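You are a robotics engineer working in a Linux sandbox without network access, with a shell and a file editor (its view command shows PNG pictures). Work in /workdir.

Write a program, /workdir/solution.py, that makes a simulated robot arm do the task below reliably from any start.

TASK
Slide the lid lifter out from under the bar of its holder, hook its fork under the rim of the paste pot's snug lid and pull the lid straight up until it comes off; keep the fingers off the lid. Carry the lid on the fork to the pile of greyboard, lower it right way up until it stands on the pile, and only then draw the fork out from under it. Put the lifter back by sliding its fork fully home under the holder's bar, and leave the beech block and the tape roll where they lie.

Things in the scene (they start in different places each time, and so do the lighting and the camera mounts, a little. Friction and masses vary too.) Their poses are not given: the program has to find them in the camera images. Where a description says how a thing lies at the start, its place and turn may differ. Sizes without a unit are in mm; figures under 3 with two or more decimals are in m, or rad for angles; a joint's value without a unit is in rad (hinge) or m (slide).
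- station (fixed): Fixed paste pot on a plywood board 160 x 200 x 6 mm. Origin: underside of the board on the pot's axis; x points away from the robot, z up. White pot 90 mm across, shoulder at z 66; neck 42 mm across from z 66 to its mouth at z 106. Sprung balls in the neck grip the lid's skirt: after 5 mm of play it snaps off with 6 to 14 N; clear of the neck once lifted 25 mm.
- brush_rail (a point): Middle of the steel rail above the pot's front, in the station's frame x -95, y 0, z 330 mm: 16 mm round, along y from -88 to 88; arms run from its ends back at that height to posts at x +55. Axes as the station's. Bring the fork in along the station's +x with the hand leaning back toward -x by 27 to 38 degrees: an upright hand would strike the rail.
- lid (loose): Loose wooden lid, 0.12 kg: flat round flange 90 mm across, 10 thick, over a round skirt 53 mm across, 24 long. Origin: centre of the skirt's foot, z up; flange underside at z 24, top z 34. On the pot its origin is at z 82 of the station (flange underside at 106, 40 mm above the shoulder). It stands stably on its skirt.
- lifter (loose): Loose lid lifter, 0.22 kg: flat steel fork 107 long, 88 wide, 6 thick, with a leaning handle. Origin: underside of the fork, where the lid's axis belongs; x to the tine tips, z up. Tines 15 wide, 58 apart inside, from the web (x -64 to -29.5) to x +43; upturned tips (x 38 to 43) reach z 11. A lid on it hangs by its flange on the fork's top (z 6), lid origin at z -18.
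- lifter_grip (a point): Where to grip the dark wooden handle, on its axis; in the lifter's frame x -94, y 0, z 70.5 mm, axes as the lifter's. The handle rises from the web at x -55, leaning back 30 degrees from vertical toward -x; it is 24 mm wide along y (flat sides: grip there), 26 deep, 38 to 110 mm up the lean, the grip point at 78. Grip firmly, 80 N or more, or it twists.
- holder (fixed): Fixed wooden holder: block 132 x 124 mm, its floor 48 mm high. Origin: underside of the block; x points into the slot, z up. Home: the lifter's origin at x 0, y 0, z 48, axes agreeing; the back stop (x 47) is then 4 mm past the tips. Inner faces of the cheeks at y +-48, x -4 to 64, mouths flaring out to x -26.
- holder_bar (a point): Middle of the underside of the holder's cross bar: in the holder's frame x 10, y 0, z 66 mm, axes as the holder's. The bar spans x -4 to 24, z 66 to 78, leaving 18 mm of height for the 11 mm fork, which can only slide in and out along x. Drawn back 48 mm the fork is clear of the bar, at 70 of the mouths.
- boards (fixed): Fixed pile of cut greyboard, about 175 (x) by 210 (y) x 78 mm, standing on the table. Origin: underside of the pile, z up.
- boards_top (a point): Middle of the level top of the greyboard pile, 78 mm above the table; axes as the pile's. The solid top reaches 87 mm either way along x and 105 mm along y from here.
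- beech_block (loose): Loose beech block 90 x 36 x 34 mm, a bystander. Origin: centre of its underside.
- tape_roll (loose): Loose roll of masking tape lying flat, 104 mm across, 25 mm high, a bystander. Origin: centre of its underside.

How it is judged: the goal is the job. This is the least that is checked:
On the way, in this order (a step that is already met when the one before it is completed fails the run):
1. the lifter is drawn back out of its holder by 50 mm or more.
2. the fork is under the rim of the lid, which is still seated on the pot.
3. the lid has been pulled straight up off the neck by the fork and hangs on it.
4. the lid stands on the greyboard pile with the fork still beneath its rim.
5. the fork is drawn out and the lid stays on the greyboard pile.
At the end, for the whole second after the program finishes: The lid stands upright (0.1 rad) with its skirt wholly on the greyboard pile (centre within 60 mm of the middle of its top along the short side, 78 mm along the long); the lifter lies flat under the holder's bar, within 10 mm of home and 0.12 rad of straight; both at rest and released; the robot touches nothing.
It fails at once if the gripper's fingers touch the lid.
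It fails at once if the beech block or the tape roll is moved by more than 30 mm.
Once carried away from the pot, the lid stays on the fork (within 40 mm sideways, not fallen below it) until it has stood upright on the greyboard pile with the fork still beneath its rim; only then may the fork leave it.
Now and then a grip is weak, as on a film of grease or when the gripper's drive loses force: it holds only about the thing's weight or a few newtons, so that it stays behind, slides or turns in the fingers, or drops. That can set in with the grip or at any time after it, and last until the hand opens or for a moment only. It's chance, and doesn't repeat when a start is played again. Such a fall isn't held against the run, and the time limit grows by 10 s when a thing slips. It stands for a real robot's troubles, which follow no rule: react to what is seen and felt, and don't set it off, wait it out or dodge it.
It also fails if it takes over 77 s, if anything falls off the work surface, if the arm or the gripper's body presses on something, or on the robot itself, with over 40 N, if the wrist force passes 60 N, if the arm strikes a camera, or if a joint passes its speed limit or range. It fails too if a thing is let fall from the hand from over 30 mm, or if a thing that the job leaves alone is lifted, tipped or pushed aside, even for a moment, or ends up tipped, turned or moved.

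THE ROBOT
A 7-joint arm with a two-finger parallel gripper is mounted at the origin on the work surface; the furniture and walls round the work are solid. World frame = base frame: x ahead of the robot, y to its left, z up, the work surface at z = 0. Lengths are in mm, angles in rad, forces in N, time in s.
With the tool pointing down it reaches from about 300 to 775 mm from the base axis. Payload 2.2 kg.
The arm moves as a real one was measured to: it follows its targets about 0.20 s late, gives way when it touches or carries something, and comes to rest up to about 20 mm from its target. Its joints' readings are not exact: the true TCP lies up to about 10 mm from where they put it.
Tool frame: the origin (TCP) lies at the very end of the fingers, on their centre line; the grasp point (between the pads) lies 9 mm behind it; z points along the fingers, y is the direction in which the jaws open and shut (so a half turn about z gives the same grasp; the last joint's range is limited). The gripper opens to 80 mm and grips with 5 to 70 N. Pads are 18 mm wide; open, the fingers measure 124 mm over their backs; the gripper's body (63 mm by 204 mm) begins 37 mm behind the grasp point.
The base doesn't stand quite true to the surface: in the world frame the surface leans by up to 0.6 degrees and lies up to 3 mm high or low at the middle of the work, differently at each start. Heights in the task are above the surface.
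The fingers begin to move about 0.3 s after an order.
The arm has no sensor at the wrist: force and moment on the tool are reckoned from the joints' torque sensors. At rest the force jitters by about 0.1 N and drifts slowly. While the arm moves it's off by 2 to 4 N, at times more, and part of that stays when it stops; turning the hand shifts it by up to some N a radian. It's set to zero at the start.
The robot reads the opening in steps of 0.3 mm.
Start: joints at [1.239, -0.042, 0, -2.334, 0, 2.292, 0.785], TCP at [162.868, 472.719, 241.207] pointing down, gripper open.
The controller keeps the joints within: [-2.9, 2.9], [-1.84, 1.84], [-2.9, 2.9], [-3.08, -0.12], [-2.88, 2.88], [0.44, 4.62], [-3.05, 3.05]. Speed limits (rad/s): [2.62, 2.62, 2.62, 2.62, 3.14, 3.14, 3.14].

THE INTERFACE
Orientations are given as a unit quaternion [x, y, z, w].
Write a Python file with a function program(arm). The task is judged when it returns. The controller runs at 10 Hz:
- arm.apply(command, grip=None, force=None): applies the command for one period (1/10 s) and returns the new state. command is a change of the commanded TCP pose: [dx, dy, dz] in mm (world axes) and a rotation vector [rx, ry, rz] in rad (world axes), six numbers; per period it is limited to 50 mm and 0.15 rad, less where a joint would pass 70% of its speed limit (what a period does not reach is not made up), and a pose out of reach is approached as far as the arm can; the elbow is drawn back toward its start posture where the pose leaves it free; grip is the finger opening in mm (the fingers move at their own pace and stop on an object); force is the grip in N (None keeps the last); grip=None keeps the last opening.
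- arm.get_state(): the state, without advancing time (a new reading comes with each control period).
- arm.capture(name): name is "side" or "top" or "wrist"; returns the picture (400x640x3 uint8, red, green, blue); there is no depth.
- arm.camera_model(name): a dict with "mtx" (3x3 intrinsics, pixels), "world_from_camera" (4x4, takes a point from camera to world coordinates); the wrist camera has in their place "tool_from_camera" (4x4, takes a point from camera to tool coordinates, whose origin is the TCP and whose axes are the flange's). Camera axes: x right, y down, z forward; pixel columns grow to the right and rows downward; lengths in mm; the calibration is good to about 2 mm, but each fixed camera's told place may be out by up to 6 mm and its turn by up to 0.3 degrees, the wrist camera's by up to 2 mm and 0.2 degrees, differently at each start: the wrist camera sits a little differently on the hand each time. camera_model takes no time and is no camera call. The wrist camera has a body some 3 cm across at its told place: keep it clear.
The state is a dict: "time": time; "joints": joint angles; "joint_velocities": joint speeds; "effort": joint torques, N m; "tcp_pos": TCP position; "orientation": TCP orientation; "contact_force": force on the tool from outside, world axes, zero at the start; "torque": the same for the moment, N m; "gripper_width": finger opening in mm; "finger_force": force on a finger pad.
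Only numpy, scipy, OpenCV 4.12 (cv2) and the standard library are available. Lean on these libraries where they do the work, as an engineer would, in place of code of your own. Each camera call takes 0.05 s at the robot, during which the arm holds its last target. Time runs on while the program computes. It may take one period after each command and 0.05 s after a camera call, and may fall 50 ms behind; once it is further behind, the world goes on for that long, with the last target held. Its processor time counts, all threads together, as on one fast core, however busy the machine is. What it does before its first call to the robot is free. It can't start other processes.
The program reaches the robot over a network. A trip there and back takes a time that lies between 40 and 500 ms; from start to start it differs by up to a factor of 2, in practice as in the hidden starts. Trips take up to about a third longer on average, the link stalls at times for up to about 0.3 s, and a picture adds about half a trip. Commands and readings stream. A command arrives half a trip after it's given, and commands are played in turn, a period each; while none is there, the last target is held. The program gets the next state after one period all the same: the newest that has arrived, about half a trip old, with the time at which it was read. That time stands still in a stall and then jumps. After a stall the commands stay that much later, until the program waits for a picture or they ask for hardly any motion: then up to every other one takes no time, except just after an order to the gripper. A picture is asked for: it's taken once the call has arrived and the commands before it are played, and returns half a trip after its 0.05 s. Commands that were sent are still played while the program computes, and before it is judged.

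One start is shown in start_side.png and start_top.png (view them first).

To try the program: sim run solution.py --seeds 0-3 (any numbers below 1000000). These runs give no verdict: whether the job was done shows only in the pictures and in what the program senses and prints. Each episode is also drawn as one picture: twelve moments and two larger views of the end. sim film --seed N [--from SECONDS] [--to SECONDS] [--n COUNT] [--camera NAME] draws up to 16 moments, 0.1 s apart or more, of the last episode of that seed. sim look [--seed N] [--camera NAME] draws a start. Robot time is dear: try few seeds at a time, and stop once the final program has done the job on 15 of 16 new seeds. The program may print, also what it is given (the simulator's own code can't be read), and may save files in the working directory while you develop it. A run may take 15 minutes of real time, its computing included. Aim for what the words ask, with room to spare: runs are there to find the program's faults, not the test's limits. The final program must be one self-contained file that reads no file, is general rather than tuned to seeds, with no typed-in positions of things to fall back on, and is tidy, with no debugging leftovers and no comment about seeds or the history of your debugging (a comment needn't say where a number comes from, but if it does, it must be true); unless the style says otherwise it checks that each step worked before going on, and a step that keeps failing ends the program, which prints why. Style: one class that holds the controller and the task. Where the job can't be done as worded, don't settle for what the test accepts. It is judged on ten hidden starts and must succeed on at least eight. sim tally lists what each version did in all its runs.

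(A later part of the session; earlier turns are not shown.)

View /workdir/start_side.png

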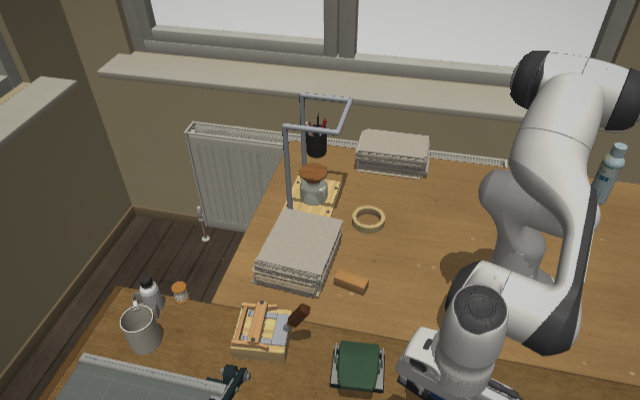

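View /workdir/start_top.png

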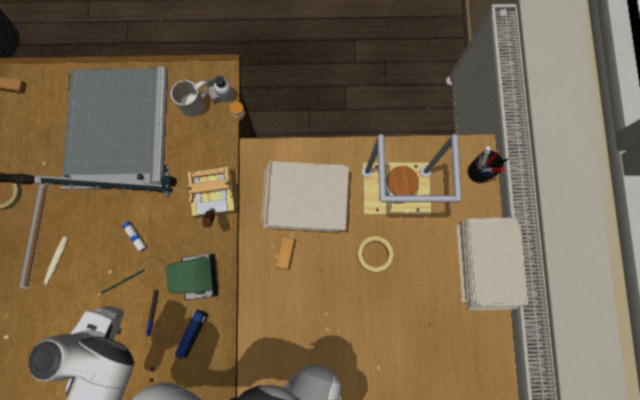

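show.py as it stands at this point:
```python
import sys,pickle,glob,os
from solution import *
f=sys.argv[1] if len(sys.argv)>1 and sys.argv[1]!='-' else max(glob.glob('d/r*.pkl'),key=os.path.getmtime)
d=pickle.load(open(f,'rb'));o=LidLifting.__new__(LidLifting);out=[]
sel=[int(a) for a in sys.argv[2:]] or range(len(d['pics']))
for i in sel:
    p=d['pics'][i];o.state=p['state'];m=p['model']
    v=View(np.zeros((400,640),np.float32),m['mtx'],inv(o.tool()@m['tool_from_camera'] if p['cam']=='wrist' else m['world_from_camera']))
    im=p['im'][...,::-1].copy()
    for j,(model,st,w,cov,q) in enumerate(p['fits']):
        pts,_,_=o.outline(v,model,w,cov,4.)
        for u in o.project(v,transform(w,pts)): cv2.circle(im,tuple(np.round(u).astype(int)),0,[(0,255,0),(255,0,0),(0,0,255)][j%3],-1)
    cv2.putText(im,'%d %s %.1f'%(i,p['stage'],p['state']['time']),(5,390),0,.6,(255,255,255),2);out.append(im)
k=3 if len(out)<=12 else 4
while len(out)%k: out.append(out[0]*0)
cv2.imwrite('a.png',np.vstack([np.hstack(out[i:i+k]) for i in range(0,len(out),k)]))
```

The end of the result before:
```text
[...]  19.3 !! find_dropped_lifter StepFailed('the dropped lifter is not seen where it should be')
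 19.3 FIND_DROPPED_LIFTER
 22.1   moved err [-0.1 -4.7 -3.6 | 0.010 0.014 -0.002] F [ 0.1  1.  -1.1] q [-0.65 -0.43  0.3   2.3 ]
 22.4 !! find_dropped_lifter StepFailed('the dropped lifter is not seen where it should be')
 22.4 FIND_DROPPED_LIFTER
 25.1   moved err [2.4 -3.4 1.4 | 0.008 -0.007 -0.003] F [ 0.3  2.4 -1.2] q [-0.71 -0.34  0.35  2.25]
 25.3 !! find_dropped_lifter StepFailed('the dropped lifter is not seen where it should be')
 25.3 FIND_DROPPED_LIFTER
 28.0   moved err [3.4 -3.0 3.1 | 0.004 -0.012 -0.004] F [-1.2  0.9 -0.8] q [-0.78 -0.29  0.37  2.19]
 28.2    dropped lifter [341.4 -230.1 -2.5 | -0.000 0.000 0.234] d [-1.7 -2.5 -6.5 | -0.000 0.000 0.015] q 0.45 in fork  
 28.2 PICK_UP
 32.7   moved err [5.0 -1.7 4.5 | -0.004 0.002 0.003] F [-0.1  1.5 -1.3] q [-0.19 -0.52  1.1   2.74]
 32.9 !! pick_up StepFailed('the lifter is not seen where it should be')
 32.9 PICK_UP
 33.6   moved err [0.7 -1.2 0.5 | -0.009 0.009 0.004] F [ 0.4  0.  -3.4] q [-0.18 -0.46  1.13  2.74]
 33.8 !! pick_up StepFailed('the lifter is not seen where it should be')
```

```bash
cd /workdir && python3 show.py d/r0ce28f.pkl 0 3 4 5 6 7; sim film --seed 14 --from 15 --to 19 --n 8 --camera top | tail -1
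```

View /workdir/a.png

```text
picture: /workdir/pics/part_4_14.png
```

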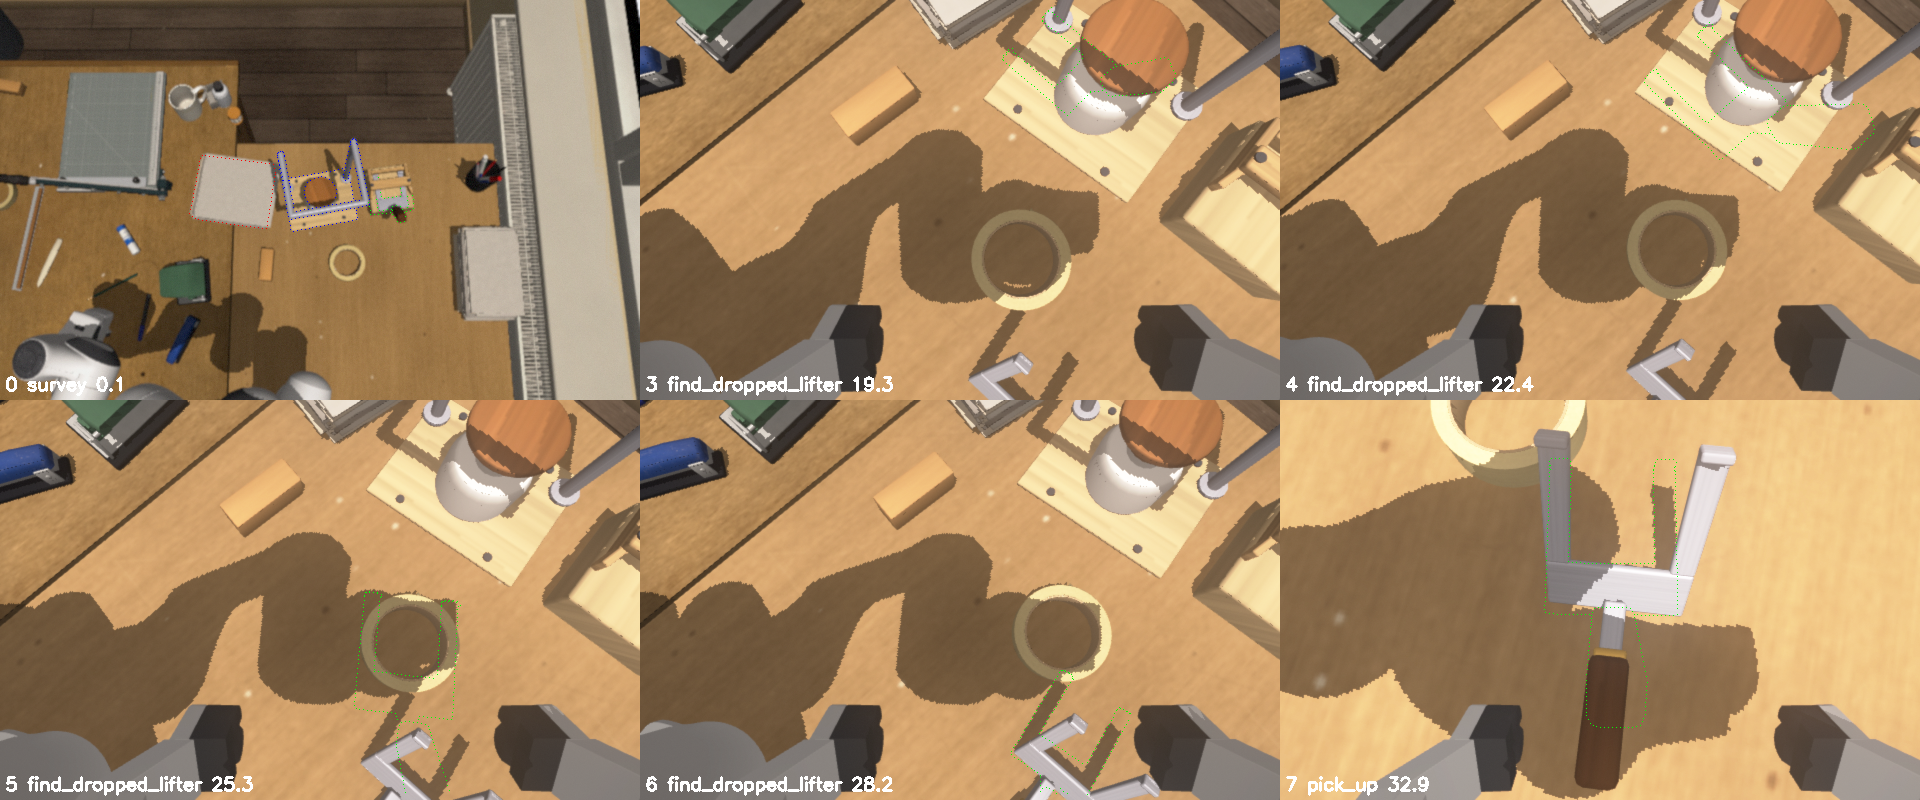

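```bash
cd /workdir && awk 'length>120{print FILENAME": "FNR": "length}' solution.py; python3 -m pyflakes solution.py 2>&1 | head; for c in $(grep -oE '^[A-Z_]+ =' solution.py | tr -d ' ='); do n=$(grep -cw $c solution.py); [ $n -lt 2 ] && echo unused $c; done; sed -n '/def rehearse/,$p' solution.py
```

```bash
cd /workdir && export OMP_NUM_THREADS=1 OPENBLAS_NUM_THREADS=1; python3 fake.py 120
```

```text
    def rehearse(self, plays, spread=0.0):
        """Play (route, work) pairs of fork goals on a model of the controller, all at once.

        Return for each the wrist's least gap to the rail and a cost. With a spread, each play gets its
        own small errors, to show up the routes that only work by luck.
        """
        transfer = np.array([len(route) for route, _ in plays])
        total = transfer + [len(work) for _, work in plays]
        goals = np.array([np.pad(np.vstack(play), ((0, total.max() - length), (0, 0)), "edge")
                          for play, length in zip(plays, total)])
        goals += spread * self.random.uniform(-3, 3, (len(plays), 1, 6)) / LEVER * [1, 1, 0.5, 0.5, 0.5, 1]
        pull_rate = POSTURE_PULL * (1 + spread * self.random.uniform(-0.2, 0.2, (len(plays), 1)))
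        tools = (poses(goals.reshape(-1, 6)) @ inv(self.hold)).reshape(len(plays), -1, 4, 4)
        joints = np.tile(self.state["joints"], (len(plays), 1))
        gap, danger, effort = np.full(len(plays), np.inf), np.zeros(len(plays)), 0.25 * transfer
        lost = np.zeros((len(plays), 6))  # motion that the speed limits cut off, until it is trimmed out
        for period in range(total.max()):
            frames = self.link_frames(joints)
            tool, goal = frames[:, 6] @ LAST_LINK_TO_TOOL, tools[:, period]
            axes = frames[..., :3, 2]
            levers = np.cross(axes, tool[:, None, :3, 3] - frames[..., :3, 3]) / 1000
            jacobian = np.concatenate([levers, axes], 2).swapaxes(1, 2)
            turn = goal[:, :3, :3] @ tool[:, :3, :3].swapaxes(1, 2)
            way = np.c_[(goal - tool)[:, :3, 3] / 1000, (turn - turn.swapaxes(1, 2))[:, [2, 0, 1], [1, 2, 0]] / 2]
            way -= lost
            pull = (self.start_joints - joints) * pull_rate
            damped = jacobian @ jacobian.swapaxes(1, 2) + 2.5e-5 * np.eye(6)
            step = pull + (jacobian.swapaxes(1, 2)
                           @ np.linalg.solve(damped, way[..., None] - jacobian @ pull[..., None]))[..., 0]
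            haste = np.abs(step / JOINT_STEP).max(1)
            working, running = period >= transfer, period < total
            joints = (joints + step * (running / np.maximum(haste, 1))[:, None]).clip(*JOINT_RANGE)
            lost = 0.93 * lost + way * (1 - 1 / np.maximum(haste, 1))[:, None]
            effort += running * (np.minimum(haste, 2) ** 2 * np.where(working, 2.0, 0.5) * (period > 2)
                                 + 60 * norm(lost[:, :3], axis=1))
            if period % 2 == 0:
                gap = np.minimum(gap, self.ball_gap(frames, WRIST_BALLS))
                to_limit = np.minimum(joints - JOINT_RANGE[0], JOINT_RANGE[1] - joints).min(1)
                danger = np.maximum(danger, 5 * np.maximum(20 - self.ball_gap(frames, HAND_BALLS), 0) * ~working
                                    + np.interp(to_limit, [0, 0.03, 0.12], [250, 65, 0]))
        contortion = np.maximum(np.abs(joints[:, [1, 4, 5]] - [0, 0, 3]) - [0.6, 1.2, 0.4], 0).sum(1)
        return gap, 0.1 * np.maximum(35 - gap, 0) ** 2 + danger + effort + 60 * contortion

    def detour(self, start, arrival, scatter):
        """Legs that stay on the robot's side of the pot, varied at random by the share scatter."""
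        most_tilt = 0.1 if self.lid_on == "fork" else 0.4
        start, end, legs = vector(start), vector(arrival), []
        for (x, y, z, _, _, turn), freedom in ((start, 0.5), ((start + end) / 2, 2), (end, 1)):
            back, aside, up, tilt, twist = scatter * self.random.uniform([0, -100, 0, -0.15, -0.5],
                                                                         [40, 100, 90, most_tilt, 0.5])
            x = max(min(x, self.station[0, 3] - 125) - back, 430)
            y = np.clip(y + aside * freedom, -350, 400)
            where = pose(x, y, max(z, TRAVEL_HEIGHT) + up, rz=turn + twist * freedom) @ pose(ry=tilt)
            legs.append((where, 250 - 130 * scatter * self.random.uniform() ** 3))
        return legs + [(arrival, 200)]

    def leave(self):
        if self.way_out:
            self.move(*self.way_out)
            self.way_out = []

    def choose_route(self, site, arrival, work, free_turn, count):
        """The best of count random routes: its cost, its turn of the site, its legs and the work's goals."""
        start, choices, plays = self.target @ self.hold, [], []
        times = np.cumsum([0, 0.6] + [seconds for _, seconds in work])
        for scatter in np.linspace(0, 3, count).clip(0, 1):
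            turn = pose(rz=scatter * self.random.uniform(-free_turn, free_turn))
            legs = self.detour(start, site @ turn @ arrival, scatter)
            stops = [vector(site @ turn @ where) for where in [arrival] * 2 + [where for where, _ in work]]
            goals = make_interp_spline(times, stops, 1)(np.arange(0, times[-1], 0.1))
            choices.append((turn, legs, goals))
            plays.append((self.path(start, legs), goals))
        best = np.argsort(self.rehearse(plays)[1] + [60 * abs(turn[1, 0]) for turn, _, _ in choices])[:12]
        costs = self.rehearse([plays[index] for index in best.repeat(4)], 1.0)[1].reshape(-1, 4).mean(1)
        rank = np.argmin(costs + 0.15 * np.arange(12))
        return Route(costs[rank], *choices[best[rank]])

    def travel(self, site, arrival, work, free_turn=0.0):
        """Bring the fork to arrival in a posture that suits the work there, a list of (pose, seconds).

        The poses are in the frame site, which may be turned by up to free_turn; return the turn chosen.
        """
        self.leave()
        for attempt in range(3):
            routes = []
            for count, good_enough in ((128, 100), (320, 160), (320, np.inf)):
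                routes.append(self.choose_route(site, arrival, work, free_turn, count))
                route = min(routes, key=lambda route: route.cost)
                if route.cost < good_enough:
                    break
            self.move(*route.legs, within=7)
            self.free_force = self.state["contact_force"]
            gap, cost = self.rehearse([(np.empty((0, 6)), route.work)])
            if gap[0] > 12 - 5 * attempt and cost[0] < 100 * (attempt + 1):
                return route.turn
        raise StepFailed("no posture was found that keeps the wrist off the rail")

    # ---- The job ----

    def survey(self):
        """Find the holder, the station and the pile."""
        view = self.look("top")
        stowed = BLOCK + moved(FORK, HOME) + CHEEKS + hiding(BAR) + moved(HANDLE, HOME)
        self.holder = self.find_from_above(view, "holder", stowed)
        self.station = self.find_from_above(view, "pot", BOARD[:1] + hiding(POT) + moved(LID, SEAT) + RAIL)
        self.pile = self.find_from_above(view, "greyboard pile", PILE)
        self.lifter, self.lid = self.holder @ HOME, self.station @ SEAT

    def in_holder(self, lifter):
        return norm((inv(self.holder @ HOME) @ lifter)[:3, 3] / [70, 20, 15]) < 1

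    def at_pot(self, x, z):
        """A fork pose on the line of approach to the pot."""
        return self.station @ self.approach @ pose(x, 0, z)

    def pile_spot(self):
        """Where on the pile the lid goes: a little off its middle, away from the rail."""
        return self.pile @ pose(0, 25 * np.sign(self.pile[1, 3] - self.station[1, 3]), PILE_TOP)

    def level(self, where):
        """A frame at a place, turned as the fork is meant to be now."""
        return pose(*where[:3, 3], *vector(self.target @ self.hold)[3:])

    def sight_lifter(self):
        """Measure the lifter lying below the open hand, and the holder if it is in it; return what hides it."""
        view = self.look()
        if not self.in_holder(self.lifter):
            cover = []
            if self.lid_on == "fork":
                self.lid = self.find_near(view, "lid", LID, self.lid, 36, moved(HANDLE, self.lifter))
                cover = moved(LID, self.lid)
            self.lifter = self.find_near(view, "lifter", LIFTER, self.lifter, 24, cover, tilt=0.01)
            return cover
        holder = self.find_near(view, "holder", HOLDER, self.holder, 24, moved(LIFTER, self.lifter))
        guess = holder @ inv(self.holder) @ self.lifter
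        self.lifter = self.find_near(view, "lifter", LIFTER, guess, 16, moved(BAR, holder), tilt=0.02)
        guess = pose(*holder[:3, 3], *vector(self.lifter)[3:5], vector(holder)[5])
        holder = self.find_near(view, "holder", HOLDER, guess, 4, moved(LIFTER, self.lifter), tilt=0.002)
        if self.lid_on == "pot":
            # The arm's readings shift and tilt the other fixtures much as they do the holder.
            error = (vector(holder) - vector(self.holder)) * [1, 1, 1, 1, 1, 0]
            self.station, self.pile = pose(*vector(self.station) + error), pose(*vector(self.pile) + error)
        self.holder = holder
        return moved(BAR, holder)

    def pick_up(self):
        """Grip the lifter's handle, wherever the lifter lies."""
        self.hold = FULL_HOLD
        distance = norm(vector(inv(self.fork()) @ self.lifter) * LEVER)
        if distance > 160:
            work = [(pose(), 1.8), (pose(), 1.5), (pose(-75), 1.2), (pose(-90, 0, 60), 1)]
            self.travel(self.lifter, OVER_HANDLE, work)
        elif distance > 35:
            self.move((self.lifter @ OVER_HANDLE, 120), within=8)
        cover = self.sight_lifter()
        self.way_out = [(self.lifter @ OVER_HANDLE, 80)]
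        if distance > 35:
            self.move((self.lifter @ pose(-20, 0, 38), 90), (self.lifter, 70), within=2)
        elif norm(vector(inv(self.fork()) @ self.lifter) * LEVER) > 3:
            self.move((self.lifter, 70), within=2.5)
        self.wait(11, grip=0, force=GRIP_FORCE)
        view = self.look()
        if abs(self.state["gripper_width"] - 24) > 4 or self.state["finger_force"] < GRIP_FORCE / 2:
            self.release()
            raise StepFailed("the fingers do not hold the handle firmly")
        self.gripping = True
        self.hold = inv(self.tool()) @ self.lifter
        if self.in_holder(self.lifter):
            home = self.holder @ HOME
            self.way_out = [(self.lifter @ pose(-3, 0, 2), 30), (home @ pose(-70, 0, 2.5), 80),
                            (home @ pose(-85, 0, 20), 90), (home @ pose(-90, 0, 60), 150)]
        else:
            self.way_out = [(self.lifter @ pose(z=70), 100)]
        self.check_hold(view, cover)

    def hook_lid(self):
        """Slide the fork under the rim of the seated lid."""
        work = [(pose(-100, 0, HOOK_HEIGHT), 0.6), (pose(z=HOOK_HEIGHT), 3), (pose(z=HOOK_HEIGHT), 1),
                (pose(z=CLEAR_HEIGHT), 3.5), (pose(-2, 0, CLEAR_HEIGHT) @ TIPPED, 1.3),
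                (pose(-55, 0, CLEAR_HEIGHT) @ TIPPED, 0.8), (pose(-120, 0, CLEAR_HEIGHT), 0.8)]
        self.approach = self.travel(self.station, pose(-108, 0, 125), work, free_turn=0.14)
        view = self.look()
        self.check_firmness()
        self.check_hold(view)
        self.station = self.find_near(view, "pot", BOARD + POT + moved(LID, SEAT), self.station, 20,
                                      moved(LIFTER, self.fork()))
        self.check_camera_room()
        self.way_out = [(self.at_pot(-110, HOOK_HEIGHT), 70), (self.at_pot(-125, TRAVEL_HEIGHT), 120)]
        self.move((self.at_pot(-100, HOOK_HEIGHT), 90), (self.at_pot(-58, HOOK_HEIGHT), 70), within=3)
        self.sight_lid_on_pot()
        height = (inv(self.station) @ self.lid)[2, 3] + HOOK_HEIGHT - SEAT[2, 3]
        self.move((self.at_pot(-55, height), 55), (self.at_pot(0, height), 55), within=2, firmness=0.7)
        x, y, z = self.sight_lid_on_pot()
        if abs(x) > 6 or abs(y) > 5 or abs(z + 3) > 8:
            raise StepFailed("the fork is not under the lid's rim")
        self.check_firmness()

    def sight_lid_on_pot(self):
        """Measure the lid and place the station by it, allowing for a lid that a failed pull left raised."""
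        place = self.sight_lid(self.station @ SEAT)
        x, y, z = (inv(self.station @ SEAT) @ self.lid)[:3, 3]
        self.station = self.station @ pose(x, y, z if z < 8 else 0)
        return place

    def check_camera_room(self):
        """Make sure that, with this grip, the wrist camera stays off the rail when the lid comes free."""
        camera = self.arm.camera_model("wrist")["tool_from_camera"]
        lifted = self.at_pot(0, CLEAR_HEIGHT) @ inv(self.hold) @ camera
        if self.rail_gap(lifted[:3, 3]) < CAMERA_RADIUS + 4:
            raise Slipped("the grip would bring the wrist camera too near the rail")

    def pull_lid(self):
        """Pull the lid straight up until it snaps off and hangs on the fork, clear of the neck."""
        self.way_out.insert(0, (self.at_pot(0, HOOK_HEIGHT), 40))
        # The arm gives way until the lid snaps off and then springs up, so its height is not trimmed
        # here and the pull grows slowly.
        height, firmness = 116, np.array([0.4, 0.4, 0, 0.4, 0.4, 0.4])
        self.move((self.at_pot(0, height), 35), firmness=firmness)
        while (inv(self.station) @ self.fork())[2, 3] < 116:
            if height > 160 or norm(self.load()) > 26:
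                raise StepFailed("the lid does not come off")
            height += 1.3
            self.tick(vector(self.at_pot(0, height)), firmness)
        self.sight_lid(self.fork() @ HANG)
        if (inv(self.station) @ self.lid)[2, 3] < 92:
            raise Slipped("the hand has risen without the lid")
        for lean in (0, 0.03, 0.06):
            self.move((self.at_pot(0, CLEAR_HEIGHT) @ pose(ry=-lean), 25), within=2)
            place = self.sight_lid(self.fork() @ HANG)
            if (inv(self.station) @ self.lid)[2, 3] > 108.5 and norm(place - HANG[:3, 3]) < 9:
                break
        else:
            raise StepFailed("the lid does not hang on the fork, clear of the neck")
        self.lid_on = "fork"
        self.way_out = [(self.at_pot(-55, CLEAR_HEIGHT - 1) @ TIPPED, 70), (self.at_pot(-120, CLEAR_HEIGHT), 120)]
        self.move((self.at_pot(-2, CLEAR_HEIGHT - 1) @ TIPPED, 40), within=5)

    def take_lid(self):
        self.hook_lid()
        self.pull_lid()

    def over_pile(self):
        return norm((inv(self.pile_spot()) @ self.fork())[:2, 3]) < 50

    def stand_lid(self):
        """Stand the lid on the pile, then draw the fork out from under it."""
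        if not self.over_pile():
            work = [(pose(), 2.2), (pose(), 2), (pose(-100), 2), (pose(-115, 0, 55), 0.6)]
            self.travel(self.pile_spot(), pose(z=DANGLE_HEIGHT), work, free_turn=0.3)
            self.sight_lid(self.fork() @ HANG)
        spot = self.level(self.pile_spot())
        self.way_out = [(spot @ pose(z=DANGLE_HEIGHT), 100)]
        if (inv(spot) @ self.fork())[2, 3] > 30:
            if norm((inv(self.fork()) @ self.lid)[:3, 3] - HANG[:3, 3]) > 12:
                raise StepFailed("the lid does not hang on the fork")
            self.move((spot @ pose(z=35), 120), (spot @ pose(z=7.5), 45), within=3.5, firmness=0.6)
            self.lid = self.fork() @ pose(z=-8)
        # The lid stands once it has stayed behind the sinking fork.
        for _ in range(4):
            place = self.sight_lid(self.lid)
            if norm((place - [0, 0, -SLACK_HEIGHT]) / [8, 4, 3.5]) < 1:
                break
            self.move((self.level(self.lid) @ pose(z=SLACK_HEIGHT), 35), within=2, firmness=0.7)
        else:
            raise StepFailed("the lid does not come to stand on the pile")
        self.lid_on, stand = "pile", self.level(self.lid)
        self.way_out = [(stand @ pose(-105, 0, SLACK_HEIGHT), 80), (stand @ pose(-120, 0, 55), 130)]
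        self.move((stand @ pose(-55, 0, SLACK_HEIGHT), 60), within=6, firmness=0.7)
        self.lid = self.find_near(self.look(), "lid", LID, self.lid, 16)
        if norm((inv(stand) @ self.lid)[:3, 3]) > 12:
            self.lid_on, self.way_out = "fork", []
            self.move((self.level(self.lid) @ pose(z=SLACK_HEIGHT), 50), within=3)
            raise StepFailed("the lid did not stay where it was stood")

    def bring_to_mouth(self):
        """Carry the lifter to the holder and lower its tips into the mouth."""
        work = [(MOUTH, 2.5), (pose(), 2), (pose(), 1.5), (OVER_HANDLE, 1.2)]
        self.travel(self.holder @ HOME, pose(-80, 0, 75), work)
        view = self.look()
        lifter = self.find_in_hand(view)
        self.holder = self.find_near(view, "holder", HOLDER, self.holder, 14, moved(LIFTER, lifter))
        mouth = self.holder @ HOME @ MOUTH
        self.way_out = [(mouth @ pose(-12), 60), (mouth @ pose(-20, 0, 72), 120)]
        if self.has_slipped(lifter):
            self.lay_flat(lifter, mouth @ pose(z=-MOUTH[2, 3]))
        else:
            self.hold = inv(self.tool()) @ lifter
            self.move((mouth @ pose(-6, 0, 20), 110), (mouth, 45), within=4.5)

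    def stow_lifter(self):
        """Slide the fork home under the holder's bar, let go and check how it lies."""
        if norm((inv(self.holder @ HOME) @ self.fork())[:3, 3]) > 85:
            self.bring_to_mouth()
        for _ in range(4):
            view = self.look()
            self.lifter = self.find_in_hand(view, moved(BAR, self.holder))
            self.hold = inv(self.tool()) @ self.lifter
            self.holder = self.find_near(view, "holder", HOLDER, self.holder, 14, moved(LIFTER, self.lifter))
            home = self.holder @ HOME
            place = (inv(home) @ self.lifter)[:3, 3]
            if norm(place / [5, 7, 7]) < 1:
                break
            legs = [(home @ pose(1, 0, 1), 35)]
            if place[0] < -30:
                if norm((place - MOUTH[:3, 3]) / [6, 1.5, 2]) > 1:
                    self.move((home @ MOUTH, 50), within=2)
                legs[:0] = [(home @ pose(22) @ MOUTH, 40), (home @ pose(-12, 0, 1.5), 60)]
            self.move(*legs, within=3.5, firmness=0.7)
        else:
            raise StepFailed("the fork does not go home into the holder")
        self.release()
        self.move((self.target @ self.hold @ OVER_HANDLE, 110), within=8)
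        self.sight_lifter()
        miss = vector(inv(self.holder @ HOME) @ self.lifter)
        if norm(miss[:3]) > 7 or norm(miss[3:]) > 0.08:
            raise StepFailed("the lifter is not fully home")
        self.done = True

    def lay_flat(self, lifter, spot):
        """Rest the tips of a drooping lifter on a surface and sink the hand round them till it lies at spot."""
        pads = inv(lifter) @ self.tool() @ PADS
        arc = []
        for droop in np.linspace(vector(inv(spot) @ lifter)[4], 0, 6):
            point = spot @ pose(43, 0, -2, ry=droop) @ pose(-43) @ pads
            arc.append(pose(*(point - spot @ inv(self.hold) @ PADS)[:3, 3]) @ spot)
        rise = max(arc[0][2, 3] + 20 - self.fork()[2, 3], 0)
        self.move((pose(z=rise) @ self.target @ self.hold, 100), (arc[0] @ pose(z=20), 130), (arc[0], 40),
                  within=5, firmness=0.5)
        self.wait(1, force=LOOSE_FORCE)
        try:
            self.move(*[(where, 70) for where in arc[1:]], within=5, firmness=np.array([5, 5, 2, 5, 5, 5]) / 10)
        finally:
            self.wait(3, force=GRIP_FORCE)
        self.hold = inv(self.target) @ spot @ pose(z=-2)
        lifter = self.find_in_hand(self.look(), moved(LID, spot) if self.lid_on == "fork" else ())
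        if abs(vector(inv(spot) @ lifter)[4]) > 0.15:
            raise StepFailed("the lifter does not lie flat")
        self.hold = inv(self.tool()) @ lifter

    def park_lifter(self):
        """Set a lifter that is badly held down, back in the holder or else on the pile, and let go."""
        if self.in_holder(self.fork()):
            home = self.holder @ HOME
            drawn_back = (inv(home) @ self.target @ self.hold)[0, 3]
            self.move((home @ pose(drawn_back, 0, 2), 60), (home @ pose(-2, 0, 1), 50), within=4, firmness=0.7)
        else:
            if not self.over_pile():
                work = [(pose(50, 0, 85), 1), (pose(), 2), (pose(), 5)]
                self.travel(self.pile_spot(), pose(z=DANGLE_HEIGHT), work)
            load = moved(LID, HANG) if self.lid_on == "fork" else ()
            self.lay_flat(self.find_in_hand(self.look(), load=load), self.level(self.pile_spot()))
        self.lifter = self.fork()
        if self.lid_on == "fork":
            self.lid = self.lifter @ pose(10)
        self.release()

    def find_dropped_lifter(self):
        """Look for a lifter that has left the fingers; it can be taken up again if it lies flat."""
        self.release()
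        self.hold = FULL_HOLD
        x, y, z, _, _, turn = vector(self.fork())
        x = min(x - 20, self.station[0, 3] - 125) if abs(y - self.station[1, 3]) < 140 else x - 20
        self.move((pose(x, y, z + 5, rz=turn), 120), (pose(x, y, max(z, 125), rz=turn), 120), within=8)
        view = self.look()
        model = FORK + (LID if self.lid_on == "fork" else []) + HANDLE
        starts = [pose(x + 30, y, height, rz=turn + twist) for height in (0, 48, PILE_TOP) for twist in span(0.7, 0.14)]
        cover = moved(BAR, self.holder) + self.fingers()
        rough, _ = self.search(view, model, starts, [span(120, 4), span(180, 4), [0]], cover, gap=4, enough=200)
        rough, _ = self.search(view, model, [rough @ pose(rz=twist) for twist in span(0.15, 0.05)],
                               [span(12, 2), span(12, 2), span(12, 4)], cover)
        self.lifter = self.find_near(view, "dropped lifter", model, rough, 6, cover)
        if self.lid_on == "fork":
            self.lid = self.lifter

    def next_step(self):
        if self.pile is None:
            return self.survey
        if not self.gripping:
            return self.find_dropped_lifter if self.lifter is None else self.pick_up
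        if self.slipped and self.lid_on != "pile":
            return self.park_lifter
        return {"pot": self.take_lid, "fork": self.stand_lid, "pile": self.stow_lifter}[self.lid_on]

    def run(self):
        failures = Counter()
        while not self.done:
            step = self.next_step()
            try:
                step()
            except StepFailed as failure:
                self.slipped |= isinstance(failure, Slipped)
                failures[step] += 1
                if failures[step] == 4:
                    print(f"Gave up at {step.__name__}: {failure}.")
                    return
                print(f"{step.__name__}: {failure}; trying again.")
        print("The lid stands on the pile and the lifter is home.")


def program(arm):
    LidLifting(arm).run()
```

```text
t [42.9  43.36 44.99 47.95 51.83 53.5  58.4 ]
clr [12.81 24.56 34.21 39.59 42.1  42.6  43.08]
cam [ 2.22  3.65  4.38  6.42  8.88  9.87 11.7 ]
l7 [10.48 11.33 13.15 15.56 17.45 18.31 19.02]
lim [0.04 0.06 0.1  0.14 0.19 0.21 0.24]
et [ 8.03  8.91  9.46 12.49 17.23 20.76 29.85]
ew [ 5.94  6.44  6.7   7.94 10.75 13.27 16.82]
n [4. 4. 4. 4. 4. 5. 6.]
ct [0.87 0.88 0.89 0.93 1.   1.19 1.44]
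q2 [0.47 0.51 0.53 0.65 0.79 0.88 0.95]
low [191.2  192.09 193.04 212.23 230.18 231.53 237.9 ]
done 1.0
47 t 48 clr 39 cam 3 n 4 take_lid [[662.35, 267.98, -0.09], [601.03, -36.5, 0.19], [626.05, -315.15, -0.17]] []
80 t 48 clr 40 cam 2 n 4 take_lid [[652.44, 270.82, -0.1], [633.71, -4.29, -0.11], [634.91, -310.31, -0.1]] []
89 t 49 clr 28 cam 6 n 5 take_lid [[628.21, 270.09, 0.21], [647.26, -5.92, 0.08], [608.67, -323.13, -0.17]] []
98 t 52 clr 13 cam 9 n 5 stow_lifter [[616.53, -316.76, -0.18], [588.66, -56.52, -0.11], [612.99, 179.39, -0.11]] []
104 t 51 clr 37 cam 9 n 6 take_lid [[643.82, -65.15, -0.05], [636.59, -313.09, 0.17], [615.01, 259.98, 0.13]] []
106 t 51 clr 35 cam 6 n 5 take_lid [[600.34, -36.61, -0.09], [596.1, 185.96, -0.09], [589.42, -233.38, 0.07]] []
111 t 58 clr 38 cam 11 n 5 take_lid [[662.5, -14.32, -0.13], [593.74, 235.78, 0.15], [600.8, -252.08, -0.08]] ["take_lid: the fork is not under the lid's rim"]
Counter({'stow_lifter': 2})
```

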